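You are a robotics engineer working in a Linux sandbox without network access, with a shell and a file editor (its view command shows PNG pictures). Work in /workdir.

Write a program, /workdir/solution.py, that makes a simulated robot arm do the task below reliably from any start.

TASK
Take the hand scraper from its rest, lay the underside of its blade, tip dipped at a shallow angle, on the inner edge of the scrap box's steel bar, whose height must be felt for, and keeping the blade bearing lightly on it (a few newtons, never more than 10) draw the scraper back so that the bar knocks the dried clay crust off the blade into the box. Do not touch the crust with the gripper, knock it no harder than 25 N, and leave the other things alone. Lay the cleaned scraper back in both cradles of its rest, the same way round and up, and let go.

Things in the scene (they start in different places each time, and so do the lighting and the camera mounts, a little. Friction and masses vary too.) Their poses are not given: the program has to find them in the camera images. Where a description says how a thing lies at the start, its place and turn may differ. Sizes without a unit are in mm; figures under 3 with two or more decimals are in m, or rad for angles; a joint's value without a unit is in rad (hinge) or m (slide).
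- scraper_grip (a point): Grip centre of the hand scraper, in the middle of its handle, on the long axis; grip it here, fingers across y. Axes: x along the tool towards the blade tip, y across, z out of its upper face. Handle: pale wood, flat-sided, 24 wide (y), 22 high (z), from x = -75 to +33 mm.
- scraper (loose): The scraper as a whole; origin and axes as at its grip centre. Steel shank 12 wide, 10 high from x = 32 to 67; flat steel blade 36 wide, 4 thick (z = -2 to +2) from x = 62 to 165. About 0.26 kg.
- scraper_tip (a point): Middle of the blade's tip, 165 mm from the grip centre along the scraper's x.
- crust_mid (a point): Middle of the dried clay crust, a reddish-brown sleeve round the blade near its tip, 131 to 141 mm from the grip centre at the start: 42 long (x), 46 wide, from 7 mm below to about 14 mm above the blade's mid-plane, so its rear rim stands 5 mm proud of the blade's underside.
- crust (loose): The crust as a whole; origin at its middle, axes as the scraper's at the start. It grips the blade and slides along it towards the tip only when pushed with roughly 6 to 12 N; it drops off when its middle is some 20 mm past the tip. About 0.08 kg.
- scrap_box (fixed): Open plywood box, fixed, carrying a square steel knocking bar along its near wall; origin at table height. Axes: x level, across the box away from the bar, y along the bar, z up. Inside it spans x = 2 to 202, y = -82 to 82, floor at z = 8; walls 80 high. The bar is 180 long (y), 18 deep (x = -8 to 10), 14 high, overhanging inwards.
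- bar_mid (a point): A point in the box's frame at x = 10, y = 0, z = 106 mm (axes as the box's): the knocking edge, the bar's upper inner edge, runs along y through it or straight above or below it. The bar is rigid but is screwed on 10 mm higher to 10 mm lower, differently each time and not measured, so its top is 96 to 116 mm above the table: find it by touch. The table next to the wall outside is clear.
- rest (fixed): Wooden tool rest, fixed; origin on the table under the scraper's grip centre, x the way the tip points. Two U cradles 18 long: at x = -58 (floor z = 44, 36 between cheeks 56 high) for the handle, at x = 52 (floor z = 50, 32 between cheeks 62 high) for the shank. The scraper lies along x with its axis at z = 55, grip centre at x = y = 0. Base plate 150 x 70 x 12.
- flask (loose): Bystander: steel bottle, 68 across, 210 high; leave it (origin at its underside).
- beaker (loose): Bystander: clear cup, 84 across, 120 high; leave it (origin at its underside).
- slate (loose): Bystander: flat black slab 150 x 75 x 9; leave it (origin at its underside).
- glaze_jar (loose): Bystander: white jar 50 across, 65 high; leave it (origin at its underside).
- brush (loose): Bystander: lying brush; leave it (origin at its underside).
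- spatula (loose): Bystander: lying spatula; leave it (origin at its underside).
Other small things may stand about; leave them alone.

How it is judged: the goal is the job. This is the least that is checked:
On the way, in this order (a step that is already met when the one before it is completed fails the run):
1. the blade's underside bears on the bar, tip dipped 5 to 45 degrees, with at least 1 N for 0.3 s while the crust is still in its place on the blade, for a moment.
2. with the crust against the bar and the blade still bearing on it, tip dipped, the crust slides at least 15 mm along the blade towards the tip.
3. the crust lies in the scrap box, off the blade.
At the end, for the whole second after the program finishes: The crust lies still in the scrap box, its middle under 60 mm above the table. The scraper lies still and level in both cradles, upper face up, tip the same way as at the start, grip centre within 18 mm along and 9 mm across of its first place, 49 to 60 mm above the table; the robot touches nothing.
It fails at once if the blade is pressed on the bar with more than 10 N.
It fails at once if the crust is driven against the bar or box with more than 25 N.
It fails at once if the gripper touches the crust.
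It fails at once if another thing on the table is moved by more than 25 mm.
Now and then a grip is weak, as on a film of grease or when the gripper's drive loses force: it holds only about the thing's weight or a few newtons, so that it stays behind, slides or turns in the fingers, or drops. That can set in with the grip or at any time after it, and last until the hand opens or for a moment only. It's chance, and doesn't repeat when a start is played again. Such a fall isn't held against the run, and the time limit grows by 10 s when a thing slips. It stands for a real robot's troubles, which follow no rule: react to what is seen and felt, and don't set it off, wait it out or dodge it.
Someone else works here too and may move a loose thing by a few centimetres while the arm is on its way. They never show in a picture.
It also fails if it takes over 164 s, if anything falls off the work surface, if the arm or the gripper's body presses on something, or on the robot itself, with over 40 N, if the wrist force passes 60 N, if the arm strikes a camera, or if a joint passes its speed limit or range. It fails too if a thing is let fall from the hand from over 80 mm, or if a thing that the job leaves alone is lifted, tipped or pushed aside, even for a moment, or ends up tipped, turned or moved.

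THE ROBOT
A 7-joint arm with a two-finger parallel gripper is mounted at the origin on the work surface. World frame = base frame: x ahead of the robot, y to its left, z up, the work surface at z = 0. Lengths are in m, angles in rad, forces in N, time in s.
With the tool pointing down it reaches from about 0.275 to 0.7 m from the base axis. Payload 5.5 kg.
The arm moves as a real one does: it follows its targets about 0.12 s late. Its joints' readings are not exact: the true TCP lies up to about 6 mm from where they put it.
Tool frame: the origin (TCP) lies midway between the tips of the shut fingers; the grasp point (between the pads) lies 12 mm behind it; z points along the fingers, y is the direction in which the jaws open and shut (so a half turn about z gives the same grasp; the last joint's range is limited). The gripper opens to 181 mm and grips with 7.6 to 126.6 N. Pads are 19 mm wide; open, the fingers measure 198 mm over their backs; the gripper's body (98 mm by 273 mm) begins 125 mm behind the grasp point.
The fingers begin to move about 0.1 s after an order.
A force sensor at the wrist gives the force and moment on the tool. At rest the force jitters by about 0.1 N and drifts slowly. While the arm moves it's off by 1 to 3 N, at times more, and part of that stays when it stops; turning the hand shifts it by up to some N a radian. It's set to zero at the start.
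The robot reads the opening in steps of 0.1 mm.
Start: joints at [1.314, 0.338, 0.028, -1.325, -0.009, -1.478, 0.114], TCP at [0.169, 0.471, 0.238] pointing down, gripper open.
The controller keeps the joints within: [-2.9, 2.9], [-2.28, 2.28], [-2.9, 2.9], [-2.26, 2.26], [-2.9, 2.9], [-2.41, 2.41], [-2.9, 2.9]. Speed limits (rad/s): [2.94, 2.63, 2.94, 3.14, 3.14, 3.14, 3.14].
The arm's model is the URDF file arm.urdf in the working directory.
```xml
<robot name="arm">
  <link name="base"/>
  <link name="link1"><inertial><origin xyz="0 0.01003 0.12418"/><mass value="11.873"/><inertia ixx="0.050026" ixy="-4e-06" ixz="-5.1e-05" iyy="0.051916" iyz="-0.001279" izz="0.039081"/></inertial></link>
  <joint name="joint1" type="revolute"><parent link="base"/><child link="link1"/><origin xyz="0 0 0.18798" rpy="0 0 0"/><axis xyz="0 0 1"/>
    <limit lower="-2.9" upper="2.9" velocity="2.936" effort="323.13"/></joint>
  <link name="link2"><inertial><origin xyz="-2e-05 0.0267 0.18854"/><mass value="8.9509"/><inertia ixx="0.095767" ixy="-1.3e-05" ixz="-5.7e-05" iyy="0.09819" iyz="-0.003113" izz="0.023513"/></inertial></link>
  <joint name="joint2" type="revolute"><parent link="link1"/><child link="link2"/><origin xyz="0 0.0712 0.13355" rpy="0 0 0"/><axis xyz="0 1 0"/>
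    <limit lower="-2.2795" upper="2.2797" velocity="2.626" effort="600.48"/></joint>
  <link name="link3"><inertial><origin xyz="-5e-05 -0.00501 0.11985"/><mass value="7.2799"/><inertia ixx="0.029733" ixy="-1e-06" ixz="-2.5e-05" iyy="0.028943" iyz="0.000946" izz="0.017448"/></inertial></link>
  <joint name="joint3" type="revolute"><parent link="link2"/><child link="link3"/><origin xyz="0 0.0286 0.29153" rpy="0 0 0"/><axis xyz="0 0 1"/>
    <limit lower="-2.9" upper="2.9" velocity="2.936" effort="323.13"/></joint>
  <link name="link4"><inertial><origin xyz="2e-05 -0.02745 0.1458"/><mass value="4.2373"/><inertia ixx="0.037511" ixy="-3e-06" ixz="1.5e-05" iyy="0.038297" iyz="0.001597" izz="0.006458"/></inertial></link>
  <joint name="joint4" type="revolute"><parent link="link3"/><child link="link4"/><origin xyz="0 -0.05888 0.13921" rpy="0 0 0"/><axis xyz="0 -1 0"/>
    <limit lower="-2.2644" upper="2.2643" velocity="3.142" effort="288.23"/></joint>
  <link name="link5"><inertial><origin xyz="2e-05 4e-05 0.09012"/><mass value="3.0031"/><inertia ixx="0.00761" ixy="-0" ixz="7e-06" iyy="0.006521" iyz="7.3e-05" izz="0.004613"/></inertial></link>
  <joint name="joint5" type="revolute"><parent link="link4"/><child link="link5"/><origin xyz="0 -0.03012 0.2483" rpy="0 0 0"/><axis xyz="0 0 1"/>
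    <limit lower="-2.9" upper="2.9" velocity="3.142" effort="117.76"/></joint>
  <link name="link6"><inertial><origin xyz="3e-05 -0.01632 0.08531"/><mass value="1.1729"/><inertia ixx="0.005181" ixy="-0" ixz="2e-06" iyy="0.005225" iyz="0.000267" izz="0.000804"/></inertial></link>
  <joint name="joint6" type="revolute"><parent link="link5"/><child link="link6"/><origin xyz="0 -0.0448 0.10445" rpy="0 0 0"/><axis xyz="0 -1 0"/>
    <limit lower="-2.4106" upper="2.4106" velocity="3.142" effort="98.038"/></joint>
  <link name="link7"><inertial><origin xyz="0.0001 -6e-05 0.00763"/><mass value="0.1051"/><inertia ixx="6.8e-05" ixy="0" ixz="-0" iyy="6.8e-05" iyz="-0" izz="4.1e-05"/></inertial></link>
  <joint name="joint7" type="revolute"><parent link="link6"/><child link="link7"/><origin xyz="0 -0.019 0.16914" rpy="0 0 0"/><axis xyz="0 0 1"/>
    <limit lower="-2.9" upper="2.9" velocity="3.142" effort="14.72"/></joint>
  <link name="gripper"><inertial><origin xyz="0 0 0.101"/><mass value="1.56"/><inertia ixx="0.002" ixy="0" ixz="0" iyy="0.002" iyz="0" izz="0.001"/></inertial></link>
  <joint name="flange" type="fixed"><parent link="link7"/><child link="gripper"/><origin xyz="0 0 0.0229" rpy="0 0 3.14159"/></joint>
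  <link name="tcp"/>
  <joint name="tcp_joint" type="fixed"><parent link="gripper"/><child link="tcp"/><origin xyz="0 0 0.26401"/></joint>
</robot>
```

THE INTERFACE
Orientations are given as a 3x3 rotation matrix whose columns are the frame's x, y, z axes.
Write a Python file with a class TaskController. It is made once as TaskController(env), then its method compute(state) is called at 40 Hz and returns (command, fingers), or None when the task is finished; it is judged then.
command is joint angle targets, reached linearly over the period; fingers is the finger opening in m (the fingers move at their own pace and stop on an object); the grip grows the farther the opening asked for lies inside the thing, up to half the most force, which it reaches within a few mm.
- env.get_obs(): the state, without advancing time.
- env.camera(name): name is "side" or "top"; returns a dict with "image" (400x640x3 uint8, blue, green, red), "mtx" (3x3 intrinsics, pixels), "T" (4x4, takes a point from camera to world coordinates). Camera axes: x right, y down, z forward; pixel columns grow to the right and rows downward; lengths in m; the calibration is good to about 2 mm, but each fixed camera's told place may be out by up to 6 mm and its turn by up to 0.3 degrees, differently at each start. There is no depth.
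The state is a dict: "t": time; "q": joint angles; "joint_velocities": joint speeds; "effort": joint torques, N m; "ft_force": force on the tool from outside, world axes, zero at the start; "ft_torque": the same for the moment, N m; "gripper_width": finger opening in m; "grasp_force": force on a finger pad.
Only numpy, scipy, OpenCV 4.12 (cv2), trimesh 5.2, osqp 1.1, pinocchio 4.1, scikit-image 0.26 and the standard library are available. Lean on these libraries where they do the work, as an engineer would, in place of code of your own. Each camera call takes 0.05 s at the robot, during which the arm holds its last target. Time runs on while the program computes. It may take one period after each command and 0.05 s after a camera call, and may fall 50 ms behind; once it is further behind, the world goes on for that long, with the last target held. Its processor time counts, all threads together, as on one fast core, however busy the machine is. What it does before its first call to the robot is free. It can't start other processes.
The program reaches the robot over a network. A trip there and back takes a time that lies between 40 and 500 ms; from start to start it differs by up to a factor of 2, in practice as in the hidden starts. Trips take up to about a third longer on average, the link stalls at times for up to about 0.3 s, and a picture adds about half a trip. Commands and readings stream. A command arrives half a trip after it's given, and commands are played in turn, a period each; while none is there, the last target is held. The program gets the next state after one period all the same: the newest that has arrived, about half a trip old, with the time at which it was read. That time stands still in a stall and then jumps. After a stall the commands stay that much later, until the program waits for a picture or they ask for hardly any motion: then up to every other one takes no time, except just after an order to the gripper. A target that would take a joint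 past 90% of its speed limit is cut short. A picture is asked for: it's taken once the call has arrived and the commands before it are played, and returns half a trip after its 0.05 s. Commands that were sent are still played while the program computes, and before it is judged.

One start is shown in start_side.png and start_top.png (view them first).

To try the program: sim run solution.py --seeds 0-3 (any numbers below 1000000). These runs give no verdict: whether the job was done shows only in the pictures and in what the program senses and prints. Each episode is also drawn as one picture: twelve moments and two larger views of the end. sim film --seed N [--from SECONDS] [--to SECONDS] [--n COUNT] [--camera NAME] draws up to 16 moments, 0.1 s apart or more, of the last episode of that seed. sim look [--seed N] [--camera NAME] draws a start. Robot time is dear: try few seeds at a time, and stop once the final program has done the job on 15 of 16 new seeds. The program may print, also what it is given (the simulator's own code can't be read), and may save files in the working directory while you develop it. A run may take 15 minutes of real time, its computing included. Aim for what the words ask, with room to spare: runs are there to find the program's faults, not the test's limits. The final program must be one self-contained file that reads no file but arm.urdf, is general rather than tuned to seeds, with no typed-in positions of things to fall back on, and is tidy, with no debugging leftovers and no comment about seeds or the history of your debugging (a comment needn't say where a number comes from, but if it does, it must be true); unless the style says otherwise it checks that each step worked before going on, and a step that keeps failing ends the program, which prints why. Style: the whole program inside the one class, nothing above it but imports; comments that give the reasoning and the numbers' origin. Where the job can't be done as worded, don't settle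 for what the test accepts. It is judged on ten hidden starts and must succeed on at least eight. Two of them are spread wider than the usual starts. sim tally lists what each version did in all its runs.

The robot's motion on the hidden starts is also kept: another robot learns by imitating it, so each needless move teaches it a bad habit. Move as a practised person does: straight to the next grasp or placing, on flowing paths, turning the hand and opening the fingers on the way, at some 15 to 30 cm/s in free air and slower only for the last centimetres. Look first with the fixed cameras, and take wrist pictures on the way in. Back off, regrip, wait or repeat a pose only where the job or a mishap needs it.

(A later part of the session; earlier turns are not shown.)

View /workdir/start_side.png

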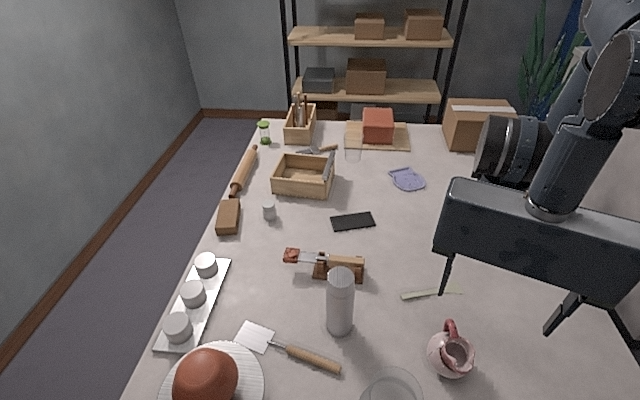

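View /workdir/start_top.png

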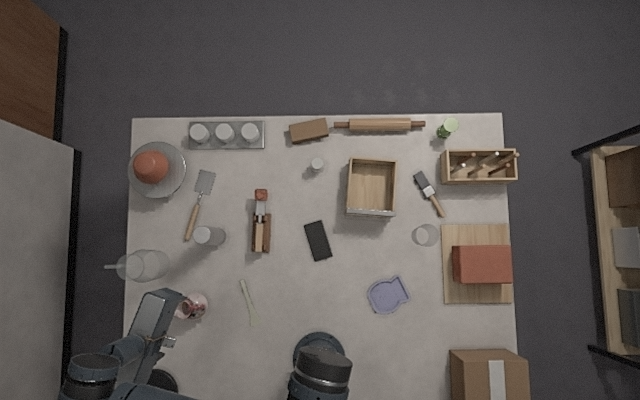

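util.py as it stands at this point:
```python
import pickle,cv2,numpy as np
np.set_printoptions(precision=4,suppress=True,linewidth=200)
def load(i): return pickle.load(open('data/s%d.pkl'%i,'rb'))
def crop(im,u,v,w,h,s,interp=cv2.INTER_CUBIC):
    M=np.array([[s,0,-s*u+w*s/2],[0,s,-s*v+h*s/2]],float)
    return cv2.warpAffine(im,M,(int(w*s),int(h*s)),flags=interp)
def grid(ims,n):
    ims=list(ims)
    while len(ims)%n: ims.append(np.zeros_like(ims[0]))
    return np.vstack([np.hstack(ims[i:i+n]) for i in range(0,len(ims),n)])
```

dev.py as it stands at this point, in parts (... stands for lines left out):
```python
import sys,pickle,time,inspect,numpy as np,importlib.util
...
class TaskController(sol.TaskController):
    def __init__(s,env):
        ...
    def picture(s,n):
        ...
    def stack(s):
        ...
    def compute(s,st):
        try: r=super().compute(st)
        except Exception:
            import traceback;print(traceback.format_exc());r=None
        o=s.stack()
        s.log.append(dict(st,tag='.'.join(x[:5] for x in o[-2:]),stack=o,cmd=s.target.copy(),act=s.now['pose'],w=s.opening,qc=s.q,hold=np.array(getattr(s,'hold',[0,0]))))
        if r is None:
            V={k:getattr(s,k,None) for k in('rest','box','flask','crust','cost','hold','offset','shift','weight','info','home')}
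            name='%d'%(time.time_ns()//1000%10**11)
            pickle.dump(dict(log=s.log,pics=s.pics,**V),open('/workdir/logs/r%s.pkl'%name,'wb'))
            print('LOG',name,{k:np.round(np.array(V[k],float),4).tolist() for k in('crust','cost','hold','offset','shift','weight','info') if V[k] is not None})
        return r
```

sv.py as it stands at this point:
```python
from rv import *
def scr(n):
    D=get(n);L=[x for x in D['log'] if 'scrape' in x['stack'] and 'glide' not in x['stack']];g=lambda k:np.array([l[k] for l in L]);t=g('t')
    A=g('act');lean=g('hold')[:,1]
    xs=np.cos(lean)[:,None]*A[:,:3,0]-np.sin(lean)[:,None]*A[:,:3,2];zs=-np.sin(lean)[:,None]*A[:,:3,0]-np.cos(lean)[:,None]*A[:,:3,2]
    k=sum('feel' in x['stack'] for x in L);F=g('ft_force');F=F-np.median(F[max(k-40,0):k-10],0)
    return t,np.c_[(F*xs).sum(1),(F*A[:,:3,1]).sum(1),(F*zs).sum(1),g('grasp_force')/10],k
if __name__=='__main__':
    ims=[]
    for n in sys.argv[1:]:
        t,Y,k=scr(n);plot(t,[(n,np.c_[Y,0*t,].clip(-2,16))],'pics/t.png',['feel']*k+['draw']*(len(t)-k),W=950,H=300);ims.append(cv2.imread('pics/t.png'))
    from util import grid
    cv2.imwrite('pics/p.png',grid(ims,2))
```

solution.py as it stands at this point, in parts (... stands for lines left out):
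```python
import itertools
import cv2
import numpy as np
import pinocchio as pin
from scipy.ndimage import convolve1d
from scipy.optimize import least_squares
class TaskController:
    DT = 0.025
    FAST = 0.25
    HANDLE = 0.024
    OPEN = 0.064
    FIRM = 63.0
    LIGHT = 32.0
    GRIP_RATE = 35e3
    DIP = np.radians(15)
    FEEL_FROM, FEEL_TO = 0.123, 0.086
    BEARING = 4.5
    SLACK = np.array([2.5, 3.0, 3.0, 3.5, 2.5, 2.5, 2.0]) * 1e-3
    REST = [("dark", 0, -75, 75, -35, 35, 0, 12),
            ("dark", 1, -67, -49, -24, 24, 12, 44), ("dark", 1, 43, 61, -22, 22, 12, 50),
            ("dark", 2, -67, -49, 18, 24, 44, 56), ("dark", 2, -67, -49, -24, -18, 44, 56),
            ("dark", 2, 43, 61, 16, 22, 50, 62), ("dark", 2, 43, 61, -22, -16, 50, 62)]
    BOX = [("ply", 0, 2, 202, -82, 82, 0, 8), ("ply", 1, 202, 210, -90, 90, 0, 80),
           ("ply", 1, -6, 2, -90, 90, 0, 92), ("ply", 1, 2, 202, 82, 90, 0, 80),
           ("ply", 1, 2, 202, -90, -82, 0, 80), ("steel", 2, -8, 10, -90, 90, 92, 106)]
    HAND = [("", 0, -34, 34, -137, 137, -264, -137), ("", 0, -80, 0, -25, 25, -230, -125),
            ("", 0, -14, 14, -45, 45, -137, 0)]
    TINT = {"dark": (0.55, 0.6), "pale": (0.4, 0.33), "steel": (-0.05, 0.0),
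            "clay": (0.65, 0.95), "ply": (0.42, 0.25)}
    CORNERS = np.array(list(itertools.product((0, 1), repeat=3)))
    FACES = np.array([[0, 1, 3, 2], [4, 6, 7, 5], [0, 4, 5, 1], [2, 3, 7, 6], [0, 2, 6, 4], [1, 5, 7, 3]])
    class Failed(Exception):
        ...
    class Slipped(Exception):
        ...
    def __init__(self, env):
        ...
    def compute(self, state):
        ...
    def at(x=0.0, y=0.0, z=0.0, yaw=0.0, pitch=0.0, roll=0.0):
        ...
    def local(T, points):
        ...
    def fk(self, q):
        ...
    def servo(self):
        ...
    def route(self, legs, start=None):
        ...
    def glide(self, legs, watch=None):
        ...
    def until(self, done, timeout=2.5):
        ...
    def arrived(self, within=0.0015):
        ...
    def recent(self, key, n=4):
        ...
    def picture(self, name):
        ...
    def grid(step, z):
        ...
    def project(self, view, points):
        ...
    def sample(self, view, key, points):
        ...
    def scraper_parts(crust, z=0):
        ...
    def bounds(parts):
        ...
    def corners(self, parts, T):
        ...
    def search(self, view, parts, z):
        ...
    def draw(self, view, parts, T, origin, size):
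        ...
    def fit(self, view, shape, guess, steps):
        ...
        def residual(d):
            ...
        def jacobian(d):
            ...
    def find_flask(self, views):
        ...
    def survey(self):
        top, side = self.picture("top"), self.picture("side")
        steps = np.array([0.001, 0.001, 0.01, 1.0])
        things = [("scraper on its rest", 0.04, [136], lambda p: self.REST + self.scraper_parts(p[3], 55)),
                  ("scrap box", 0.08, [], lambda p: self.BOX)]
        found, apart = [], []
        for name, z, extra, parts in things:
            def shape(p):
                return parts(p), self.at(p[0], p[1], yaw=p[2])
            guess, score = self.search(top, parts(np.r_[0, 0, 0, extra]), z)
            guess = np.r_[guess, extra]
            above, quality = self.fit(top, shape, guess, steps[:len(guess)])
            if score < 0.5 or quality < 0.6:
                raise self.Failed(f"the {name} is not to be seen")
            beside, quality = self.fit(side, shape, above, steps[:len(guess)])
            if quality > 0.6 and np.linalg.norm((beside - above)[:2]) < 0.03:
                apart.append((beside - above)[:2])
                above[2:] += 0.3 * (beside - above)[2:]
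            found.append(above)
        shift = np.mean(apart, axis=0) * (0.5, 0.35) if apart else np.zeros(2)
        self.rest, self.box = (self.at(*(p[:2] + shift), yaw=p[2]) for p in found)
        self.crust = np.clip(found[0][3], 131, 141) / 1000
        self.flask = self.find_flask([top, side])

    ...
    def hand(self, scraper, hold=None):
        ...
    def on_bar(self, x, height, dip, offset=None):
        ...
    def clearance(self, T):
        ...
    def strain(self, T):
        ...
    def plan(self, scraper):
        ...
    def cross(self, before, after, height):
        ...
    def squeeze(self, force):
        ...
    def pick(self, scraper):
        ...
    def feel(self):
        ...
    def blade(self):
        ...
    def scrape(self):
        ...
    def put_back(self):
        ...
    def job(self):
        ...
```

```bash
cd /workdir; cp solution.py v1.py; cat > solution.py <<'E'
import itertools

import cv2
import numpy as np
import pinocchio as pin
from scipy.ndimage import convolve1d
from scipy.optimize import least_squares


class TaskController:
    """Knocks the clay crust off a hand scraper on the scrap box's bar and puts the scraper back.

    The job is a generator (`job`) that sets `target` (the TCP pose) and `opening`, and yields once a
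    period. Three measured facts shape it:
    - An order shows in the readings only 0.6 to 1 s later, and the blade on the bar is as stiff as
      7 N/mm, so feedback alone cannot keep the force under 10 N. The grip is therefore eased until it
      acts as a friction clutch: at about 5 N the scraper pivots between the pads. The pivot is counted.
    - A joint that reverses sticks for up to 8 mrad, some 4 mm at the blade. The search for the bar is
      shaped so that shoulder and elbow keep their direction into the stroke.
    - Cameras and joint readings together can put the hand 9 mm off sideways, more than the cradle's
      6 mm of play, so the closing fingers measure where the handle really is.
    """

    DT = 0.025
    FAST = 0.25             # m/s in free air
    CARRY = 0.176           # TCP height at which the tip would clear the slate even if it swung down
    HANDLE = 0.024          # the handle's width
    OPEN = 0.060            # 18 mm either side of the handle
    TIP = 0.165             # grip centre to tip
    RIM = 0.021             # the crust's middle to its rear rim

    # Pad forces. The pads were measured to hold about 0.011 N m about the jaw axis per newton, and the
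    # crusted scraper's weight exerts 0.175 N m.
    FIRM = 63.0             # the most the gripper gives
    CLUTCH = 32.0           # pivots at (0.35 + 0.175) N m / 0.1 m, about 5 N on the bar
    SEATING = 20.0          # holds the clean scraper level (0.07 N m) but lets the cradles right it
    LOOSE = 11.0            # lets the scraper swing while it is set down after a slip
    GRIP_RATE = 35e3        # N per m of opening asked for inside the handle (measured)

    DIP = np.radians(15)    # the search and the pivot take 3 to 6 degrees off this
    BEARING = 4.5           # N wanted between blade and bar
    FEEL_FROM, FEEL_TO = 0.127, 0.082   # the bar's 96 to 116 mm, widened for arm error and sag in the grip
    # Somewhat less than half the angle for which each joint was seen to stick when it reverses.
    SLACK = np.array([2.5, 3.0, 3.0, 3.5, 2.5, 2.5, 2.0]) * 1e-3

    # Shapes are lists of blocks: material, drawing order, then x, y and z ranges in mm. Sizes are from
    # the task; the thickness of the walls and cheeks is judged from the pictures.
    REST = [("dark", 0, -75, 75, -35, 35, 0, 12),
            ("dark", 1, -67, -49, -24, 24, 12, 44), ("dark", 1, 43, 61, -22, 22, 12, 50),
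            ("dark", 2, -67, -49, 18, 24, 44, 56), ("dark", 2, -67, -49, -24, -18, 44, 56),
            ("dark", 2, 43, 61, 16, 22, 50, 62), ("dark", 2, 43, 61, -22, -16, 50, 62)]
    BOX = [("ply", 0, 2, 202, -82, 82, 0, 8), ("ply", 1, 202, 210, -90, 90, 0, 80),
           ("ply", 1, -6, 2, -90, 90, 0, 92), ("ply", 1, 2, 202, 82, 90, 0, 80),
           ("ply", 1, 2, 202, -90, -82, 0, 80), ("steel", 2, -8, 10, -90, 90, 92, 106)]
    # In the tool frame. The pictures show the gripper's body as a housing about 62 mm thick with a
    # narrow bracket on one side; the last block is the fingers, opened to OPEN.
    HAND = [("housing", 0, -34, 34, -137, 137, -264, -137), ("bracket", 0, -80, 0, -25, 25, -230, -125),
            ("fingers", 0, -14, 14, -45, 45, -137, 0)]
    # Rough colours of the materials in the first two channels of a picture's "tint".
    TINT = {"dark": (0.55, 0.6), "pale": (0.4, 0.33), "steel": (-0.05, 0.0),
            "clay": (0.65, 0.95), "ply": (0.42, 0.25)}
    CORNERS = np.array(list(itertools.product((0, 1), repeat=3)))
    FACES = np.array([[0, 1, 3, 2], [4, 6, 7, 5], [0, 4, 5, 1], [2, 3, 7, 6], [0, 2, 6, 4], [1, 5, 7, 3]])

    class Failed(Exception):
        """The job cannot go on."""

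    class Mishap(Exception):
        """The scraper is not in the hand as it should be: set it down, look, and take it again."""

    def __init__(self, env):
        cv2.setNumThreads(1)
        self.env = env
        self.model = pin.buildModelFromUrdf("arm.urdf")
        self.data = self.model.createData()
        self.tcp = self.model.getFrameId("tcp")
        self.readings = []
        self.friction = np.zeros(7)
        self.lead = np.zeros(7)
        self.opening = self.OPEN
        self.camera_shift = {"top": np.zeros(2), "side": np.zeros(2)}
        self.script = self.job()

    def compute(self, state):
        if not self.readings:
            self.q = np.array(state["q"])
            self.start = self.target = self.fk(self.q)
        if not self.readings or state["t"] > self.now["t"]:    # a stalled link repeats its last state
            self.now = dict(state, pose=self.fk(state["q"]))
            self.readings.append(self.now)
        try:
            next(self.script)
        except StopIteration:
            return None
        except self.Failed as why:
            print("Stopped:", why)
            return None
        return self.servo(), self.opening

    # ------------------------------------------------------------------ the job

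    def job(self):
        self.survey()
        self.seat = scraper = self.rest @ self.at(z=0.055)
        for attempt in range(5):
            self.support = None     # what the blade or handle is over: None, "bar" or "seat"
            try:
                scraper = yield from self.pick(scraper)
                if attempt == 0:
                    self.seat = scraper
                if self.crust:
                    yield from self.scrape()
                # The blade's shoulder starts 1 mm ahead of the front cheeks and the handle 10 mm behind
                # them. Aim between, and further forward after a second grasp, which is less well known.
                yield from self.put_back(0.004 if attempt == 0 else 0.006)
                if attempt == 0:
                    break
            except self.Mishap as what:
                print(f"Mishap at {self.now['t']:.1f} s: {what}")
                yield from self.set_down()
            scraper = yield from self.look_again()
            if not self.crust and self.seated(scraper):
                break
        else:
            raise self.Failed("the scraper was not cleaned and put back in five attempts")
        print("Done." if self.crust_in_box() else "Done by feel; the crust cannot be seen in the box.")

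    def pick(self, scraper):
        """Grip the scraper and lift it just clear. Returns its pose as corrected by touch."""
        self.plan(scraper)
        grasp = self.hand(scraper)
        self.opening = self.OPEN
        yield from self.glide(self.cross([], [(self.above(grasp, 0.10), self.FAST),
                                              (self.above(grasp, 0.025), 0.2), (grasp, 0.07)], 0.16))
        for _ in range(3):
            scraper, empty = yield from self.close_on(scraper)
            try:
                # Forwards as well as up, lest the blade's shoulder catch on the cheeks. Slowly, so that
                # a weak grip is noticed while the scraper can still be lowered into the same place.
                self.check_grip()
                yield from self.glide([(self.hand(scraper @ self.at(0.004, 0, 0.005)), 0.02),
                                       (self.hand(scraper @ self.at(0.005, 0, 0.014)), 0.03)], self.check_grip)
                yield from self.until(lambda: self.arrived(0.004))
                self.check_grip()
                if empty - self.recent("ft_force")[2] < 1.6:    # it weighs 3.3 N, 2.5 N when clean
                    raise self.Mishap("the scraper stayed behind")
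            except self.Mishap as what:
                print(f"Gripping again at {self.now['t']:.1f} s: {what}")
                self.squeeze(self.LOOSE)
                yield from self.glide([(self.hand(scraper @ self.at(0.003)), 0.03)])
                yield from self.let_go()
                yield from self.glide([(self.hand(scraper), 0.05)])
                continue
            self.snug = self.now["gripper_width"] + 0.0003
            self.carried = self.recent("ft_force")[2], self.sag(5)
            return scraper
        raise self.Failed("the scraper could not be lifted in three tries")

    def close_on(self, scraper):
        """Close the fingers, centring the hand on the handle. Returns its pose and the empty hand's Fz."""
        first = len(self.readings)
        # Stopping short of the handle's width keeps a finger from jamming it against a cheek. The width
        # at which a pad first touches tells how far off it is, and the wrist moment on which side.
        for stop in (0.030, 0.027):
            yield from self.close_to(stop)
            yield from self.until(lambda: self.recent("gripper_width", 5) < stop + 0.0007)
            closing = [r for r in self.readings[first:] if r["gripper_width"] < self.OPEN - 0.002]
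            if not closing:
                raise self.Mishap("the fingers are blocked")
            touch = next((i for i, r in enumerate(closing) if r["grasp_force"] > 0.005), len(closing))
            force, moment = (np.median([r[key] for r in closing[:max(touch, 1)]], axis=0)
                             for key in ("ft_force", "ft_torque"))
            if touch == len(closing):
                break
            side = max(((r["ft_torque"] - moment) @ scraper[:3, 0] for r in closing[touch:]), key=abs)
            if abs(side) > 0.12:    # well above the moment's jitter at rest
                scraper = scraper @ self.at(y=np.sign(side) * (closing[touch]["gripper_width"] - self.HANDLE) / 2)
                yield from self.glide([(self.hand(scraper), 0.05)])
                break
        yield from self.close_to(self.HANDLE - 0.006)
        yield from self.until(lambda: self.recent("grasp_force", 5) > 0.9 * self.FIRM, 1.5)
        width = self.now["gripper_width"]
        if not self.HANDLE - 0.0012 < width < self.HANDLE + 0.003:
            raise self.Mishap(f"the fingers closed to {width * 1000:.1f} mm, which is not the handle's width")
        self.snug = width + 0.0003      # the pads give about 0.3 mm under the full grip
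        jam = (self.recent("ft_force") - force) @ scraper[:3, 1]
        if abs(jam) > 10:               # more than the scraper's friction: it is pressed against a cheek
            scraper = scraper @ self.at(y=np.sign(jam) * 0.005)
            yield from self.glide([(self.hand(scraper), 0.05)])
        return scraper, force[2]

    def feel_for_bar(self, x):
        """Lower the blade, its point x over the bar's edge, until it touches.

        Returns the height and dip last asked for and the wrist force just before the touch.
        """
        height, dip = self.FEEL_FROM, self.DIP
        ready = self.hand(self.on_bar(x, height, dip))

        def watch():
            over_bar = self.distance(self.now["pose"], ready) < 0.05
            self.support = "bar" if over_bar else None
            self.check_grip()
            self.check_level()
            # Eased gradually, and in time for a blade that hangs lower than thought.
            self.squeeze(np.interp(self.distance(self.target, ready), [0.01, 0.12], [self.CLUTCH, self.FIRM]))

        level = self.hand(self.on_bar(x, self.CARRY + 0.012, 0.0))
        yield from self.glide(self.cross([], [(level, self.FAST), (ready, 0.15)], self.CARRY), watch)
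        seen = None
        while height > self.FEEL_TO:
            # 4 mm/s sinks about 3 mm, 2 degrees of pivot, before the touch is known. Flattening the blade
            # meanwhile takes the wrist (0.45 m up) back 0.7 mm per mm, the way it will go in the stroke.
            height -= 0.004 * self.DT
            dip -= 0.004 * self.DT * 0.7 / 0.45
            self.target = self.hand(self.on_bar(x, height, dip))
            yield
            watch()
            if seen is None and self.arrived(0.008):
                seen = len(self.readings)
            if seen is not None and len(self.readings) > seen + 8:
                # The sensor's zero wanders, so it is taken from the last second; but it was never seen
                # more than 1.3 N from its value at the lift, so more than that is a touch on arrival.
                zero = np.median([r["ft_force"] for r in self.readings[seen:-6][-40:]], axis=0)
                zero[2] = min(zero[2], self.carried[0] + 1.3)
                if self.recent("ft_force", 5)[2] - zero[2] > 1.5:
                    return height, dip, zero
        self.support = None
        raise self.Mishap("the blade did not meet the bar")

    def scrape(self):
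        """Lay the blade on the bar and draw it back along its own length until the crust is off."""
        rim = self.crust - self.RIM
        x = rim - 0.017         # about midway between the shank's end and the crust
        height, dip, zero = yield from self.feel_for_bar(x)
        bar = self.edge_on_blade()[1]
        speed, sinking, met, bore = 0.0, 0.004, None, self.now["t"]
        while x < self.TIP + 0.05:
            # Whatever the hand has sunk beyond the touch has turned the scraper in the pads.
            sunk = bar - 0.0004 - height
            if sunk > 0 and x < self.TIP:
                turn = sunk / (x - self.hold[0])
                self.hold[1] += turn
                dip, height = dip - turn, height + sunk
            along, _, bearing = (self.recent("ft_force", 3) - zero) @ self.on_bar(x, height, dip)[:3, :3]
            resistance = along - 0.7 * bearing      # less the blade's friction (measured: 0.4 to 0.7)
            where = self.edge_on_blade()[0]
            if met is None and resistance > 3.5:    # the crust needs 6 N at least
                met = where
            if met is not None and resistance < 1.5 and where - met > self.TIP - rim - 0.008:
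                break
            self.check_grip()
            if bearing > 2.6:       # the scraper's own weight gives under 2 N; more needs a grip that holds
                bore = self.now["t"]
            elif self.now["t"] - bore > 2.2:
                self.support = "bar" if where < self.TIP - 0.005 else None
                raise self.Mishap("the grip does not hold the blade down")
            # Draw at 12 mm/s, slower if the blade bears too little. Always sink a little, which keeps the
            # clutch loaded, until the tip nears the edge.
            speed += np.clip(np.interp(bearing, [1, 2.6], [0.004, 0.012]) - speed, -0.025 * self.DT, 0.025 * self.DT)
            wanted = np.clip(0.0004 + 0.0003 * (self.BEARING - bearing), -0.0005, 0.0015) * (x < self.TIP - 0.007)
            sinking += (wanted - sinking) * self.DT / 0.15
            x, height = x + speed * self.DT, height - sinking * self.DT
            # The same force on a longer lever needs a tighter clutch: 6 N more per cm.
            self.squeeze(min(self.CLUTCH + 600 * max(0, x - self.hold[0] - 0.1), self.FIRM - 1))
            self.target = self.hand(self.on_bar(x, height, dip))
            yield
        else:
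            self.support = None
            raise self.Mishap("the crust was not felt to come off")
        self.crust = None
        self.squeeze(self.FIRM)
        # The resistance was measured to last 2.4 +- 1 mm longer than the crust's way to the tip. If it
        # lasted longer still, the handle has slid forward in the pads by that much.
        slid = where - met - (self.TIP - rim) - 0.0024
        if slid > 0.004:
            self.hold[0] -= slid

    def put_back(self, forward):
        """Lower the scraper into both cradles, `forward` of its first place, and let go."""
        # 3 mm high, because the handle creeps down the pads by up to that much and the arm is stiff.
        seat = self.hand(self.seat @ self.at(forward, 0, 0.003))
        self.support = None

        def watch():
            up = self.now["pose"][2, 3] - seat[2, 3]
            if self.distance(self.now["pose"], seat) < 0.02 and up < 0.025:
                self.support = "seat"
            else:
                self.check_grip()
                if self.distance(self.now["pose"], seat) < 0.02 and self.recent("ft_force")[2] > self.carried[0] + 7:
                    raise self.Mishap("the scraper touched down too high")
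            self.squeeze(np.interp(self.distance(self.target, seat), [0.005, 0.12], [self.SEATING, self.FIRM]))

        down = [(self.above(seat, 0.09), self.FAST), (self.above(seat, 0.02), 0.15), (seat, 0.03)]
        yield from self.glide(self.cross([], down, self.CARRY), watch)
        yield from self.until(lambda: watch() or self.arrived(0.004))
        if self.support != "seat" or self.recent("grasp_force") < 0.5 * self.SEATING:
            raise self.Mishap("the scraper did not reach the cradles in the hand")
        yield from self.let_go()
        yield from self.glide([(self.above(seat, 0.09), 0.2)])

    # ------------------------------------------------------------------ mishaps

    def check_grip(self):
        # A failing drive left 5 N; the brief dips of a handle settling in the pads stayed above 17 N.
        if max(r["grasp_force"] for r in self.readings[-3:]) < 10:
            raise self.Mishap("the grip has lost its force")

    def check_level(self):
        # Grease does not show in the pad force, but a scraper that has swung down has lost most of its
        # 0.175 N m. The median of 0.6 s rides out the jolts of travel.
        if self.recent("ft_force", 9)[2] < self.carried[0] + 1.5 and self.sag(25) < self.carried[1] - 0.09:
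            self.support = None
            raise self.Mishap("the scraper has swung down in the fingers")

    def sag(self, n):
        """Median over n readings of the tip-down wrist moment, less what tilting the hand explains."""
        # 0.265 kg m: first moment of hand and scraper along the tool axis, fitted to the readings.
        return np.median([(np.cross(0.265 * r["pose"][:3, 2], [0, 0, -9.81]) - r["ft_torque"]) @ r["pose"][:3, 1]
                          for r in self.readings[-n:]])

    def set_down(self):
        """Give the scraper a support, if it is still between the fingers, and open the hand."""
        if hasattr(self, "carried") and self.now["gripper_width"] > self.HANDLE - 0.0012:
            self.squeeze(self.LOOSE)
            if self.support != "seat":
                yield from self.glide((self.support == "bar" and self.lean_on_bar()) or self.lay_on_table())
                yield from self.until(lambda: self.arrived(0.004))
        yield from self.let_go()

    def lean_on_bar(self):
        """Legs that leave the blade on the bar and lower the handle's end to the table, if there is room."""
        grip = self.local(self.box, (self.target @ self.at(z=-self.hold[2]))[:3, 3])
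        radius = -0.008 - grip[0]       # from the bar's outer edge
        lowest = np.arcsin(0.097 / (radius + self.hold[0] + 0.075))     # the handle's lower corner is 9 mm down
        options = []
        for lean in np.radians([0, -10, -20, -30]):
            legs = [(self.box @ self.at(-0.008 - radius * np.cos(a), grip[1], 0.108 - radius * np.sin(a), pitch=lean)
                     @ self.at(z=-self.hold[2], roll=np.pi), 0.07) for a in np.linspace(0, lowest, 4)]
            options.append((self.strain(legs[-1][0]), -lean, legs))
        legs = min(options)[2]
        return legs if self.clearance(legs[-1][0]) > 0.005 else None

    def lay_on_table(self):
        """Legs that stand a hanging scraper's tip on a clear place and swing the handle back and down."""
        place = self.clear_place()
        # The arc's centre drifts back 30 mm, since a dragged tip slides where a pushed one would jam.
        arc = [(place @ self.at(self.TIP * (1 - np.cos(a)) + 0.02 * a, 0, max(self.TIP * np.sin(a) - 0.003, 0.007),
                                roll=np.pi), 0.09) for a in np.linspace(np.pi / 2, 0, 8)]
        return self.cross([], [(self.above(arc[0][0], 0.08), self.FAST)] + arc, 0.25)

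    def look_again(self):
        """Take the arm out of the cameras' way and find the scraper."""
        self.heading = np.arctan2(self.target[1, 0], self.target[0, 0])
        yield from self.glide(self.cross([], [(self.start, self.FAST)], self.start[2, 3]))
        return self.find_scraper()

    def seated(self, scraper):
        pose = np.linalg.inv(self.rest) @ scraper
        return (-0.002 < pose[0, 3] < 0.011 and abs(pose[1, 3]) < 0.008 and abs(pose[2, 3] - 0.055) < 0.005
                and pose[0, 0] > np.cos(0.12))

    # ------------------------------------------------------------------ planning

    def hand(self, scraper, hold=None):
        """TCP pose for a scraper pose. A hold is (place along the handle, lean to the tip, finger depth)."""
        along, lean, depth = self.hold if hold is None else hold
        return scraper @ self.at(along, pitch=lean) @ self.at(z=-depth, roll=np.pi)

    def on_bar(self, x, height, dip, offset=None):
        """Scraper pose with the point x of its underside on the knocking edge, were that at `height`."""
        offset = self.offset if offset is None else offset
        return self.box @ self.at(0.010, offset, height, pitch=dip) @ self.at(-x, 0, 0.002)

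    def edge_on_blade(self):
        """From the joint readings: the blade's x over the knocking edge, and its underside's height there."""
        T = np.linalg.inv(self.box) @ self.now["pose"] @ np.linalg.inv(self.hand(np.eye(4))) @ self.at(z=-0.002)
        x = (0.010 - T[0, 3]) / T[0, 0]
        return x, T[2, 3] + x * T[2, 0]

    def plan(self, scraper):
        """Choose the hold, and the place along the bar, that keep clear of the flask and within reach.

        The flask is taller than the underside of the gripper's long housing is high at the grasp. Where
        it stands close, the hand leans about the jaw axis and, if need be, moves along the handle.
        """
        pitch = -np.arcsin(scraper[2, 0])
        options = []
        for along, lean in itertools.product((0, 0.008, 0.015, -0.01, -0.02), np.radians(np.arange(-36, 37, 4))):
            # Finger tips just past the handle's underside, but 6 mm (the arm's error) off the table.
            hold = (along, lean, min(0.014, scraper[2, 3] - 0.006 - 0.01 * abs(np.sin(lean + pitch))))
            cost = self.strain(self.hand(scraper, hold)) + self.strain(self.hand(self.seat, hold))
            cost += (along / 0.008) ** 2 + (lean / 0.2) ** 2
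            at_bar, offset = min((self.strain(self.hand(self.on_bar(0.1, self.FEEL_FROM, self.DIP, y), hold))
                                  + self.strain(self.hand(self.on_bar(0.11, 0.092, self.DIP, y), hold))
                                  + (y / 0.04) ** 2, y) for y in (0, 0.02, -0.02, 0.04, -0.04))
            options.append((cost + at_bar * bool(self.crust), hold, offset))
        _, hold, self.offset = min(options)
        self.hold = np.array(hold)
        if self.clearance(self.hand(scraper)) < 0:
            raise self.Failed("there is no room for the gripper at the scraper's handle")

    def clearance(self, T):
        """Distance from the gripper at T to the nearest obstacle point; negative inside."""
        bounds, points = self.bounds(self.HAND), self.local(T, self.obstacles)[:, None]
        outside = np.maximum(bounds[..., 0] - points, points - bounds[..., 1])
        return np.min(np.linalg.norm(np.maximum(outside, 0), axis=2) + np.minimum(outside.max(2), 0))

    def strain(self, T):
        """Cost of a TCP pose: nothing unless the elbow is nearly straight or folded, or an obstacle near."""
        # From the URDF: the wrist is 0.456 m behind the TCP and 0.053 m beside the arm's plane, the
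        # shoulder 0.3215 m up; they are 0.784 m apart with the elbow straight and 0.34 m at its limit.
        wrist = T[:3, 3] - 0.456 * T[:3, 2]
        reach = np.sqrt(max(0, wrist[0] ** 2 + wrist[1] ** 2 - 0.053 ** 2) + (wrist[2] - 0.3215) ** 2)
        return ((max(0, reach - 0.74) / 0.012) ** 3 + (max(0, 0.41 - reach) / 0.015) ** 3
                + (max(0, 0.03 - self.clearance(T)) / 0.007) ** 3)

    def cross(self, before, after, height):
        """Join two lists of legs by a crossing at `height`, or higher if the flask is in the way."""
        start, end = (before[-1][0] if before else self.target), after[0][0]
        if self.distance(start, end) < 0.03:
            return before + after
        options = []
        for rise in (0, 0.04, 0.08, 0.12):
            legs = before + [(self.above(T, max(0, height + rise - T[2, 3])), self.FAST) for T in (start, end)] + after
            room = [self.clearance(T) for T in self.route(legs)[::3]]
            if min(room) > min(0.03, room[0], room[-1]) - 0.003:
                return legs
            options.append((min(room), -rise, legs))
        return max(options)[2]

    # ------------------------------------------------------------------ motion

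    @staticmethod
    def at(x=0.0, y=0.0, z=0.0, yaw=0.0, pitch=0.0, roll=0.0):
        return pin.SE3(pin.rpy.rpyToMatrix(roll, pitch, yaw), np.array([x, y, z], float)).homogeneous

    def above(self, T, height):
        return self.at(z=height) @ T

    @staticmethod
    def local(T, points):
        return (points - T[:3, 3]) @ T[:3, :3]

    @staticmethod
    def distance(a, b):
        """Level distance between two poses."""
        return np.linalg.norm(a[:2, 3] - b[:2, 3])

    def fk(self, q):
        pin.framesForwardKinematics(self.model, self.data, np.asarray(q))
        return self.data.oMf[self.tcp].homogeneous

    def servo(self):
        """Joint targets for `target`, by damped least squares with the redundant third joint held."""
        q = self.q.copy()
        for _ in range(3):
            T = self.fk(q)
            error = np.r_[self.target[:3, 3] - T[:3, 3], pin.log3(self.target[:3, :3] @ T[:3, :3].T)]
            J = pin.computeFrameJacobian(self.model, self.data, q, self.tcp, pin.LOCAL_WORLD_ALIGNED)
            J[:, 2] = 0
            q += J.T @ np.linalg.solve(J @ J.T + 1e-4 * np.eye(6), error)
        step = np.clip(q, self.model.lowerPositionLimit + 0.03, self.model.upperPositionLimit - 0.03) - self.q
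        step /= max(1, np.max(np.abs(step) / (0.6 * self.model.velocityLimit * self.DT)))
        self.q = self.q + step
        # A reversing joint is led through its friction; the lead fades as the joint's own controller
        # takes over, which was seen to need about 0.2 s.
        friction = np.clip(self.friction + 6 * step, -self.SLACK, self.SLACK)
        self.lead = self.lead * np.exp(-self.DT / 0.2) + friction - self.friction
        self.friction = friction
        return self.q + self.lead

    def route(self, legs):
        """One pose a period along legs of (pose, speed); smoothing over 0.5 s rounds corners and ends."""
        start = self.target
        knots, times = [np.r_[start[:3, 3], 0, 0, 0]], [0.0]
        for T, speed in legs:
            knots.append(np.r_[T[:3, 3], pin.log3(T[:3, :3] @ start[:3, :3].T)])
            change = knots[-1] - knots[-2]
            length = max(np.linalg.norm(change[:3]), 0.3 * np.linalg.norm(change[3:]), 1e-6)  # a radian as 0.3 m
            times.append(times[-1] + length / speed)
        t = np.arange(-0.225, times[-1] + 0.25, self.DT)
        path = np.transpose([np.interp(t, times, k) for k in np.transpose(knots)])
        window = np.hanning(21)
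        path = convolve1d(path, window / window.sum(), axis=0, mode="nearest")
        return [pin.SE3(pin.exp3(p[3:]) @ start[:3, :3], p[:3]).homogeneous for p in path]

    def glide(self, legs, watch=lambda: None):
        path = self.route(legs)
        for i, self.target in enumerate(path):
            yield
            try:
                watch()
            except self.Mishap:
                # Brake along the path over 0.3 s instead of stopping dead.
                for ahead in np.cumsum(np.linspace(1, 0, 12)).round().astype(int):
                    self.target = path[min(i + ahead, len(path) - 1)]
                    yield
                raise

    def until(self, done, timeout=2.5):
        """Hold still until the readings, which lag, show `done`; returns whether they did."""
        for _ in range(int(timeout / self.DT)):
            if done():
                return True
            yield
        return False

    def arrived(self, within):
        return np.linalg.norm(self.now["pose"][:3, 3] - self.target[:3, 3]) < within

    def recent(self, key, n=4):
        return np.median([r[key] for r in self.readings[-n:]], axis=0)

    def squeeze(self, force):
        """Ask for a pad force; `snug` is the opening at which the pads just touch the handle."""
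        self.opening = self.snug - force / self.GRIP_RATE - (0.004 if force >= self.FIRM else 0)

    def close_to(self, width):
        while self.opening > width:     # 50 mm/s places the first touch to within 0.6 mm
            self.opening = max(width, self.opening - 0.05 * self.DT)
            yield

    def let_go(self):
        self.opening = self.OPEN
        if not (yield from self.until(lambda: self.now["gripper_width"] > self.OPEN - 0.015)):
            raise self.Failed("the fingers do not open")

    # ------------------------------------------------------------------ seeing

    def survey(self):
        """Find the rest with the scraper on it, the box and the flask in the first two pictures."""
        views = top, side = self.picture("top"), self.picture("side")
        things = [("scraper on its rest", 0.04, [0.136], lambda p: self.REST + self.scraper_parts(p[3], 55)),
                  ("scrap box", 0.08, [], lambda p: self.BOX)]
        found, apart = [], []
        for name, z, extra, parts in things:
            def shape(p):
                return parts(p), self.at(p[0], p[1], yaw=p[2])
            # Both must point away from the robot, or the job would be out of its reach.
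            guess, score = self.search(top, "tint", parts(np.r_[0, 0, 0, extra]), z, np.arange(-78, 79, 6))
            if score < 0.5:     # the true place scored 0.7 to 0.9
                raise self.Failed(f"the {name} is not to be seen")
            guess = np.r_[guess, extra]
            steps = np.array([0.001, 0.001, 0.01, 0.001])[:len(guess)]
            from_top, _, _ = self.fit([top], shape, guess, steps)
            from_side, quality, _ = self.fit([side], shape, from_top, steps)
            if quality > 0.6 and np.linalg.norm((from_side - from_top)[:2]) < 0.03:     # else it is hidden
                apart.append((from_side - from_top)[:2])
                from_top[2:] += 0.3 * (from_side - from_top)[2:]
            found.append(from_top)
        # Each camera's told pose is off, which shifts all it sees alike: meet between the two, trusting
        # the side camera less along its line of sight, which is y.
        apart = np.mean(apart, axis=0) if apart else np.zeros(2)
        self.camera_shift = {"top": apart * (0.5, 0.35), "side": -apart * (0.5, 0.65)}
        for name, view in zip(("top", "side"), views):
            view["T"][:2, 3] += self.camera_shift[name]
        self.rest, self.box = (self.at(*(p[:2] + self.camera_shift["top"]), yaw=p[2]) for p in found)
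        self.crust = np.clip(found[0][3], 0.131, 0.141)     # its middle's x on the scraper; None once it is off

        a, z = (v.ravel() for v in np.meshgrid(np.linspace(0, 2 * np.pi, 24, endpoint=False), np.linspace(0.07, 0.21, 8)))
        flask = np.c_[self.find_flask(views) + 0.034 * np.c_[np.cos(a), np.sin(a)], z]
        rim = self.corners(self.BOX[1:], self.box)[:, [1, 7]]
        self.obstacles = np.r_[flask, np.linspace(rim[:, 0], rim[:, 1], 10).reshape(-1, 3)]

        # The scene without the scraper, against which to find it should it slip.
        self.scene = {}
        for name, view in zip(("top", "side"), views):
            size = view["image"].shape[1::-1]
            mask = self.draw(view, self.scraper_parts(self.crust, 55), self.rest, (0, 0), size)[2::4, 2::4]
            image = cv2.inpaint(view["image"], cv2.dilate(mask, np.ones((3, 3))), 2, cv2.INPAINT_TELEA)
            self.scene[name] = self.develop(dict(view, image=image))

    def find_scraper(self):
        """Pose of the scraper wherever it has come to lie; also updates the crust's place on it."""
        views = top, _ = [dict(self.picture(name), behind=self.scene[name]["tint"]) for name in ("top", "side")]
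        change = np.linalg.norm((top["tint"] - top["behind"])[..., :2], axis=2, keepdims=True)
        top["new"] = top["tint"] * np.clip(change / 0.1 - 1, 0, 1)      # noise stays under 0.1
        (x, y, yaw), score = self.search(top, "new", self.scraper_parts(self.crust), 0.04, np.arange(-180, 180, 6))
        if score < 0.3:
            raise self.Failed("the scraper is not to be found")

        def shape(p):
            return self.scraper_parts(self.crust and p[5]), self.at(*p[:5])

        # Start from each way it can lie: flat, in the rest, leaning on the bar, and tip down. Without the
        # crust the search sees only the handle, whose middle is at x = -21 mm, so try it turned as well.
        ends = [(x, y, yaw)] + [(x - 0.042 * np.cos(yaw), y - 0.042 * np.sin(yaw), yaw + np.pi)] * (not self.crust)
        steps = np.array([0.001, 0.001, 0.001, 0.01, 0.01, 0.001])
        fits = [self.fit(views, shape, np.array([ex, ey, z, turn, pitch, self.crust or 0]), steps)
                for ex, ey, turn in ends for z, pitch in ((0.012, 0), (0.055, 0), (0.05, -0.55), (0.06, 0.35))]
        p = max(fits, key=lambda f: f[2])[0]
        if np.cos(p[3] - self.heading) < -0.2:
            raise self.Failed("the scraper has toppled over and lies on its back")
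        if p[2] < 0.017 and abs(p[4]) < 0.1:    # on the table, where it tips forward onto crust or tip
            p[2], p[4] = 0.0125, 0.035 if self.crust else 0.065
        self.crust = self.crust and np.clip(p[5], 0.131, self.TIP + 0.015)
        return self.at(*p[:5])

    def crust_in_box(self):
        top = self.picture("top")
        floor = np.mgrid[0.005:0.2:0.004, -0.08:0.08:0.004, 0.015:0.016].T[0] @ self.box[:3, :3].T + self.box[:3, 3]
        redder = self.sample(top, "tint", floor)[..., 1] - self.sample(self.scene["top"], "tint", floor)[..., 1]
        return np.sum(redder > 0.3) > 15    # in full view the crust covers about 120 of these cells

    def clear_place(self):
        """A scraper pose on the table with nothing in the way of `lay_on_table`, as near as may be."""
        scene, step = self.scene["top"], 0.005
        points = self.grid(step, 0)
        tint = self.sample(scene, "tint", points)
        edges = cv2.morphologyEx(self.sample(scene, "grey", points), cv2.MORPH_GRADIENT, np.ones((3, 3)))
        busy = np.float32((np.linalg.norm(tint[..., :2], axis=2) > 0.15) | (edges > 0.15) | (tint[..., 2] < -0.08))
        cells = np.moveaxis(np.mgrid[-46:47, -46:47], 0, -1) * step
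        radius = np.linalg.norm(points, axis=2)
        options = []
        for yaw in np.radians(np.arange(-45, 46, 15)):
            xy = cells @ self.at(yaw=yaw)[:2, :2]
            strip = np.float32((xy[..., 0] > -0.09) & (xy[..., 0] < 0.22) & (np.abs(xy[..., 1]) < 0.055))
            tip = points + 0.2 * self.at(yaw=yaw)[:3, 0]
            cost = 20 * cv2.filter2D(busy, -1, strip / strip.sum()) + np.linalg.norm((tip - self.target[:3, 3])[..., :2], axis=2)
            cost[(radius < 0.31) | (np.linalg.norm(tip, axis=2) > 0.65)] = np.inf
            for i in np.argsort(cost, axis=None)[:200:10]:
                place = self.at(*points.reshape(-1, 3)[i], yaw=yaw)
                strain = sum(self.strain(place @ self.at(x, 0, z, roll=np.pi)) for x, z in ((0, 0.007), (0.09, 0.09)))
                options.append((cost.flat[i] + 0.1 * abs(yaw) + 0.1 * strain, len(options), place))
        return min(options)[2]

    def picture(self, name):
        view = dict(self.env.camera(name))
        view["T"] = self.at(*self.camera_shift[name]) @ view["T"]
        return self.develop(view)

    def develop(self, view):
        """Add log brightness ("grey") and "tint": colour ratios, which shadows hardly change, and a
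        little brightness, all zero on the bare table whatever the colour of the light."""
        blue, green, red = cv2.split(np.log(cv2.GaussianBlur(np.float32(view["image"]), (0, 0), 0.6) + 10))
        view["grey"] = green
        view["tint"] = np.dstack([red - blue, 2 * (red - green), 0.1 * green])
        view["tint"] -= np.median(self.sample(view, "tint", self.grid(0.02, 0)), axis=(0, 1))
        return view

    @staticmethod
    def grid(step, z):
        """Points at height z over all that the arm can reach in front of it."""
        axes = np.arange(0.05, 0.92, step), np.arange(-0.7, 0.7, step), [z]
        return np.stack(np.meshgrid(*axes, indexing="ij"), -1)[:, :, 0]

    def project(self, view, points):
        p = self.local(view["T"], points)
        return (p / p[..., 2:]) @ view["mtx"][:2].T

    def sample(self, view, key, points):
        return cv2.remap(view[key], np.float32(self.project(view, points)), None, cv2.INTER_LINEAR)

    @staticmethod
    def scraper_parts(crust, z=0):
        """The scraper with its axis z mm up. The lumpy crust's block is a little less than its full size."""
        parts = [("pale", 3, -75, 33, -12, 12, z - 11, z + 11), ("steel", 3, 33, 67, -6, 6, z - 5, z + 5),
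                 ("steel", 2.5, 62, 165, -18, 18, z - 2, z + 2)]
        return parts + ([("clay", 4, 1000 * crust - 21, 1000 * crust + 21, -22, 22, z - 5, z + 11)] if crust else [])

    @staticmethod
    def bounds(parts):
        return np.array([p[2:] for p in parts], float).reshape(-1, 3, 2) / 1000

    def corners(self, parts, T):
        return self.bounds(parts)[:, np.arange(3), self.CORNERS] @ T[:3, :3].T + T[:3, 3]

    def search(self, view, key, parts, z, yaws):
        """Best (x, y, yaw) of a shape's coloured plan in the picture mapped onto the plane at z, and its
        score, which is 1 for a perfect match with bare table all round."""
        step = 0.005
        points = self.grid(step, z)
        tint = np.ascontiguousarray(self.sample(view, key, points)[..., :2])
        bounds = self.bounds(parts)
        middle = np.array([(bounds[:, 0].min() + bounds[:, 0].max()) / 2, 0])
        n = int((np.ptp(bounds[:, 0]) / 2 + 0.04) / step)
        cells = np.moveaxis(np.mgrid[-n:n + 1, -n:n + 1], 0, -1) * step
        found = []
        for yaw in np.radians(yaws):
            turn = self.at(yaw=yaw)[:2, :2]
            xy = cells @ turn + middle
            plan = np.zeros(cells.shape, np.float32)
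            for part, b in sorted(zip(parts, bounds), key=lambda e: e[0][1]):
                plan[((xy > b[:2, 0]) & (xy < b[:2, 1])).all(2)] = self.TINT[part[0]]
            around = cv2.dilate(np.float32(plan.any(2)), np.ones((9, 9)))
            plan = cv2.GaussianBlur(plan, (0, 0), 0.8)
            score = 2 * cv2.matchTemplate(tint, plan, cv2.TM_CCORR) / (
                cv2.matchTemplate((tint ** 2).sum(2), around, cv2.TM_CCORR) + (plan ** 2).sum())
            _, best, _, (j, i) = cv2.minMaxLoc(score)
            found.append((best, *(points[i + n, j + n, :2] - turn @ middle), yaw))
        best = max(found)
        return np.array(best[1:]), best[0]

    def draw(self, view, parts, T, origin, size):
        """A window of the picture, four times as fine, with a label for each face of the shape in sight."""
        bounds, eye = self.bounds(parts), self.local(T, view["T"][:3, 3])
        facing = np.stack([eye < bounds[..., 0], eye > bounds[..., 1]], -1).reshape(-1, 6)
        uv = (self.project(view, self.corners(parts, T)) - origin + 0.5) * 4 - 0.5
        uv = np.round(uv * 16).astype(np.int32)
        labels = np.zeros((4 * size[1], 4 * size[0]), np.uint8)
        for i in np.lexsort((-np.linalg.norm(bounds.mean(2) - eye, axis=1), [p[1] for p in parts])):
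            for f in np.flatnonzero(facing[i]):
                cv2.fillConvexPoly(labels, uv[i, self.FACES[f]], int(1 + 6 * i + f), shift=4)
        return labels

    def comparison(self, view, shape, guess):
        """A function giving the drawn shape less the picture around `guess`, and what there is to explain.

        Each face is painted in the mean tint it covers, so no colour or lighting need be known. The
        ground is the view's "behind" picture if it has one, and else a face like the others.
        """
        uv = self.project(view, self.corners(*shape(guess))).reshape(-1, 2)
        limit = np.array(view["grey"].shape[::-1])
        low = np.clip(uv.min(0) - 8, 0, limit - 16).astype(int)
        high = np.clip(uv.max(0) + 9, low + 16, limit).astype(int)
        size, window = tuple(high - low), np.s_[low[1]:high[1], low[0]:high[0]]
        tint = view["tint"][window]
        behind = view["behind"][window] if "behind" in view else None
        near = cv2.dilate(self.draw(view, *shape(guess), low, size), np.ones((37, 37))) > 0
        some = np.flatnonzero(near)[::3]
        fine = cv2.resize(tint, None, fx=4, fy=4).reshape(-1, 3)[some]
        near = near[2::4, 2::4]

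        def residual(p):
            labels = self.draw(view, *shape(p), low, size)
            count = np.bincount(labels.flat[some], minlength=256) + 1e-6
            colours = np.float32([np.bincount(labels.flat[some], c, 256) / count for c in fine.T] + [np.zeros(256)]).T
            if behind is not None:
                colours[0] = 0, 0, 0, 1
            drawn = cv2.resize(np.take(colours, labels, axis=0), size, interpolation=cv2.INTER_AREA)
            drawn = cv2.GaussianBlur(drawn, (0, 0), 0.7)
            return (drawn[..., :3] + (0 if behind is None else drawn[..., 3:] * behind) - tint)[near].ravel()

        return residual, (tint[near] - (tint[near].mean(0) if behind is None else behind[near])).ravel()

    def fit(self, views, shape, guess, steps):
        """Refine a shape's parameters to well under a pixel (4 mm). `steps` are their difference steps.

        Returns them with the share, and the amount, of the pictures' contrast that the shape explains.
        """
        functions, contrast = zip(*(self.comparison(view, shape, guess) for view in views))

        def residual(d):
            return np.concatenate([f(guess + d * steps) for f in functions]).astype(float)

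        def jacobian(d):
            return np.transpose([(residual(d + e) - residual(d - e)) / 2 for e in np.eye(len(d))])

        result = least_squares(residual, np.zeros(len(guess)), jacobian, loss="soft_l1", f_scale=0.05,
                               x_scale=10, max_nfev=12, ftol=1e-3)
        total = np.sum(np.concatenate(contrast) ** 2) + 1e-9
        explained = total - np.sum(result.fun ** 2)
        return guess + result.x * steps, explained / total, explained

    def find_flask(self, views):
        """The flask is as grey as the table, so find where its outline best follows edges in both views."""
        points = self.grid(0.006, 0)[20:-20, 15:-15]
        xy = points.reshape(-1, 3)[:, :2]
        # Twelve points round the top, four on the near side of the foot, six up each flank.
        angle = np.r_[np.linspace(-np.pi, np.pi, 12, endpoint=False), np.linspace(-1, 1, 4),
                      np.repeat([np.pi / 2, -np.pi / 2], 6)]
        height = np.r_[[0.21] * 12, [0] * 4, np.tile(np.linspace(0.02, 0.18, 6), 2)]
        total = 0
        for view in views:
            grey = cv2.GaussianBlur(view["grey"], (0, 0), 0.8)
            view["slope"] = np.dstack([cv2.Sobel(grey, -1, 1, 0), cv2.Sobel(grey, -1, 0, 1)]) / 8
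            a = np.arctan2(*(view["T"][:2, 3] - xy).T[::-1])[:, None] + angle
            outline = np.dstack([xy[:, :1] + 0.034 * np.cos(a), xy[:, 1:] + 0.034 * np.sin(a), height + 0 * a])
            tangent = np.dstack([-np.sin(a), np.cos(a), 0 * a])
            tangent[:, 16:] = 0, 0, 1
            t = self.project(view, outline + 0.002 * tangent) - self.project(view, outline)
            t /= np.linalg.norm(t, axis=2, keepdims=True)
            g = self.sample(view, "slope", outline)
            across, along = np.abs(g[..., 0] * t[..., 1] - g[..., 1] * t[..., 0]), np.abs((g * t).sum(2))
            score = ((across - along) / (across + along + 0.015)).mean(1).reshape(points.shape[:2])
            total = total + cv2.dilate(score, np.ones((3, 3))) + 0.2 * score    # the views may differ by a cell
        return xy[total.argmax()]
E
cat > dev.py <<'E'
import sys,pickle,time,os,json,numpy as np,importlib.util
sp=importlib.util.spec_from_file_location('sol','/workdir/solution.py');sol=importlib.util.module_from_spec(sp);sp.loader.exec_module(sol)
np.set_printoptions(precision=3,suppress=True,linewidth=200)
INJ=json.load(open('/workdir/inj.json')) if os.path.exists('/workdir/inj.json') else None
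class TaskController(sol.TaskController):
    def __init__(s,env):
        s.log=[];s.pics=[];s.k=0;s.inj=0;s.extra=[];super().__init__(env)
    def picture(s,n):
        v=super().picture(n);s.pics.append((n,s.now['t'],{k:v[k].copy() for k in('image','mtx','T')},s.target.copy()));return v
    def find_scraper(s):
        T=super().find_scraper();import pinocchio as pin
        s.extra.append(T);print('found',T[:3,3],np.degrees(pin.rpy.matrixToRpy(T[:3,:3].copy())),'in rest',s.local(s.rest,T[:3,3]),'crust',s.crust);return T
    def plan(s,S):
        super().plan(S);print('hold',s.hold,'offset',s.offset,'clear %.3f'%s.clearance(s.hand(S)),end=' | ')
    def stack(s):
        g=s.script;o=[]
        while g is not None and hasattr(g,'gi_code'): o.append(g.gi_code.co_name);g=g.gi_yieldfrom
        return o
    def compute(s,st):
        raw=st
        if INJ and s.inj and INJ['grease'] and s.inj<3 and st['grasp_force']>.3: st=dict(st,grasp_force=max(st['grasp_force'],32.))
        try: r=super().compute(st)
        except Exception:
            import traceback;print(traceback.format_exc());r=None
        o=s.stack()
        if INJ and r is not None:
            if s.inj==0 and INJ['stage'] in o and (INJ.get('not') not in o):
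                s.k+=1
                if s.k*.025>INJ['after']: s.inj=1;s.k=0;print('INJECT',st['t'])
            if s.inj==1:
                s.k+=1
                if s.k*.025>INJ['dur'] or r[1]>.03: s.inj=2;s.k=0
                else: r=(r[0],max(r[1],s.snug-INJ['force']/35e3))
            elif s.inj==2:
                s.k+=1
                if s.k>40: s.inj=3
        s.log.append(dict(raw,tag='.'.join(x[:5] for x in o[-2:]),stack=o,cmd=s.target.copy(),act=s.now['pose'],w=s.opening,qc=s.q,hold=np.array(getattr(s,'hold',[0,0,0]))))
        if r is None:
            V={k:getattr(s,k,None) for k in('rest','box','obstacles','crust','hold','offset','seat','extra','camera_shift')}
            name='%d'%(time.time_ns()//1000%10**11)
            pickle.dump(dict(log=s.log,pics=s.pics,**V),open('/workdir/logs/r%s.pkl'%name,'wb'))
            print('LOG',name)
        return r
E
sed -i "s/k=sum('feel' in x\['stack'\] for x in L)/k=sum('feel_for_bar' in x['stack'] for x in L)/" sv.py
cat > off.py <<'E'
import solution,time,sys
from util import *
class Env:
    def __init__(s,d): s.d=d
    def camera(s,n): return s.d[n]
for i in range(16):
    d=load(i);c=solution.TaskController(Env(d));t=time.process_time();r=c.compute(d['obs'])
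    print(i,c.rest[:2,3],c.box[:2,3],c.crust.round(4),c.hold,c.offset,'%.3f'%c.clearance(c.hand(c.seat)),c.clear_place()[:2,[0,3]].ravel(),'%.2f'%(time.process_time()-t))
E
python off.py
```

```text
0 [ 0.4583 -0.0921] [0.4995 0.278 ] 0.1384 [0.    0.    0.014] 0 0.162 [ 0.7071  0.055  -0.7071  0.445 ] 2.59
1 [0.4648 0.311 ] [ 0.5882 -0.2697] 0.1321 [0.008  0.1396 0.014 ] 0.02 0.023 [ 0.9659  0.05   -0.2588  0.395 ] 2.67
2 [ 0.4547 -0.2932] [0.5338 0.2862] 0.135 [0.    0.    0.014] -0.02 0.364 [ 1.     0.375  0.    -0.06 ] 2.78
3 [0.4989 0.1754] [ 0.5541 -0.257 ] 0.1396 [0.008  0.2094 0.014 ] 0.02 0.029 [0.866 0.215 0.5   0.34 ] 1.98
4 [ 0.5483 -0.1283] [0.5471 0.1638] 0.1396 [0.    0.    0.014] 0 0.098 [1.    0.05  0.    0.375] 2.54
5 [0.4544 0.3235] [ 0.5865 -0.2387] 0.139 [0.015  0.2094 0.014 ] 0.04 0.016 [ 0.7071  0.055  -0.7071  0.43  ] 2.60
6 [ 0.5074 -0.1271] [0.4351 0.2355] 0.1398 [0.    0.    0.014] 0 0.165 [ 0.9659  0.05   -0.2588  0.4   ] 2.92
7 [0.5812 0.1161] [ 0.4805 -0.2632] 0.136 [0.    0.    0.014] 0 0.180 [1.    0.17  0.    0.355] 2.01
8 [ 0.4517 -0.2328] [0.5452 0.2543] 0.1398 [0.    0.    0.014] 0 0.278 [ 0.9659  0.05   -0.2588  0.4   ] 2.79
9 [0.5106 0.2471] [ 0.4364 -0.2453] 0.1404 [0.015  0.3491 0.014 ] 0 0.019 [ 0.7071  0.05   -0.7071  0.445 ] 2.15
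10 [ 0.4804 -0.1292] [0.5922 0.1106] 0.1396 [0.    0.    0.014] 0 0.106 [1.    0.135 0.    0.355] 2.23
11 [ 0.4281 -0.057 ] [0.5746 0.0913] 0.1326 [0.    0.    0.014] 0 0.098 [ 0.9659  0.05   -0.2588  0.39  ] 2.36
12 [0.4862 0.1631] [ 0.5856 -0.1023] 0.1352 [0.    0.    0.014] 0 0.100 [1.    0.095 0.    0.37 ] 2.26
13 [0.5425 0.1678] [ 0.5448 -0.2579] 0.1394 [0.    0.    0.014] 0 0.120 [ 0.866  0.05  -0.5    0.38 ] 2.64
14 [0.4609 0.1294] [ 0.6133 -0.1204] 0.1348 [0.    0.    0.014] 0 0.124 [1.    0.05  0.    0.375] 2.19
15 [ 0.4985 -0.1324] [0.5499 0.1525] 0.1311 [0.    0.    0.014] 0 0.096 [1.   0.05 0.   0.38] 2.14
```

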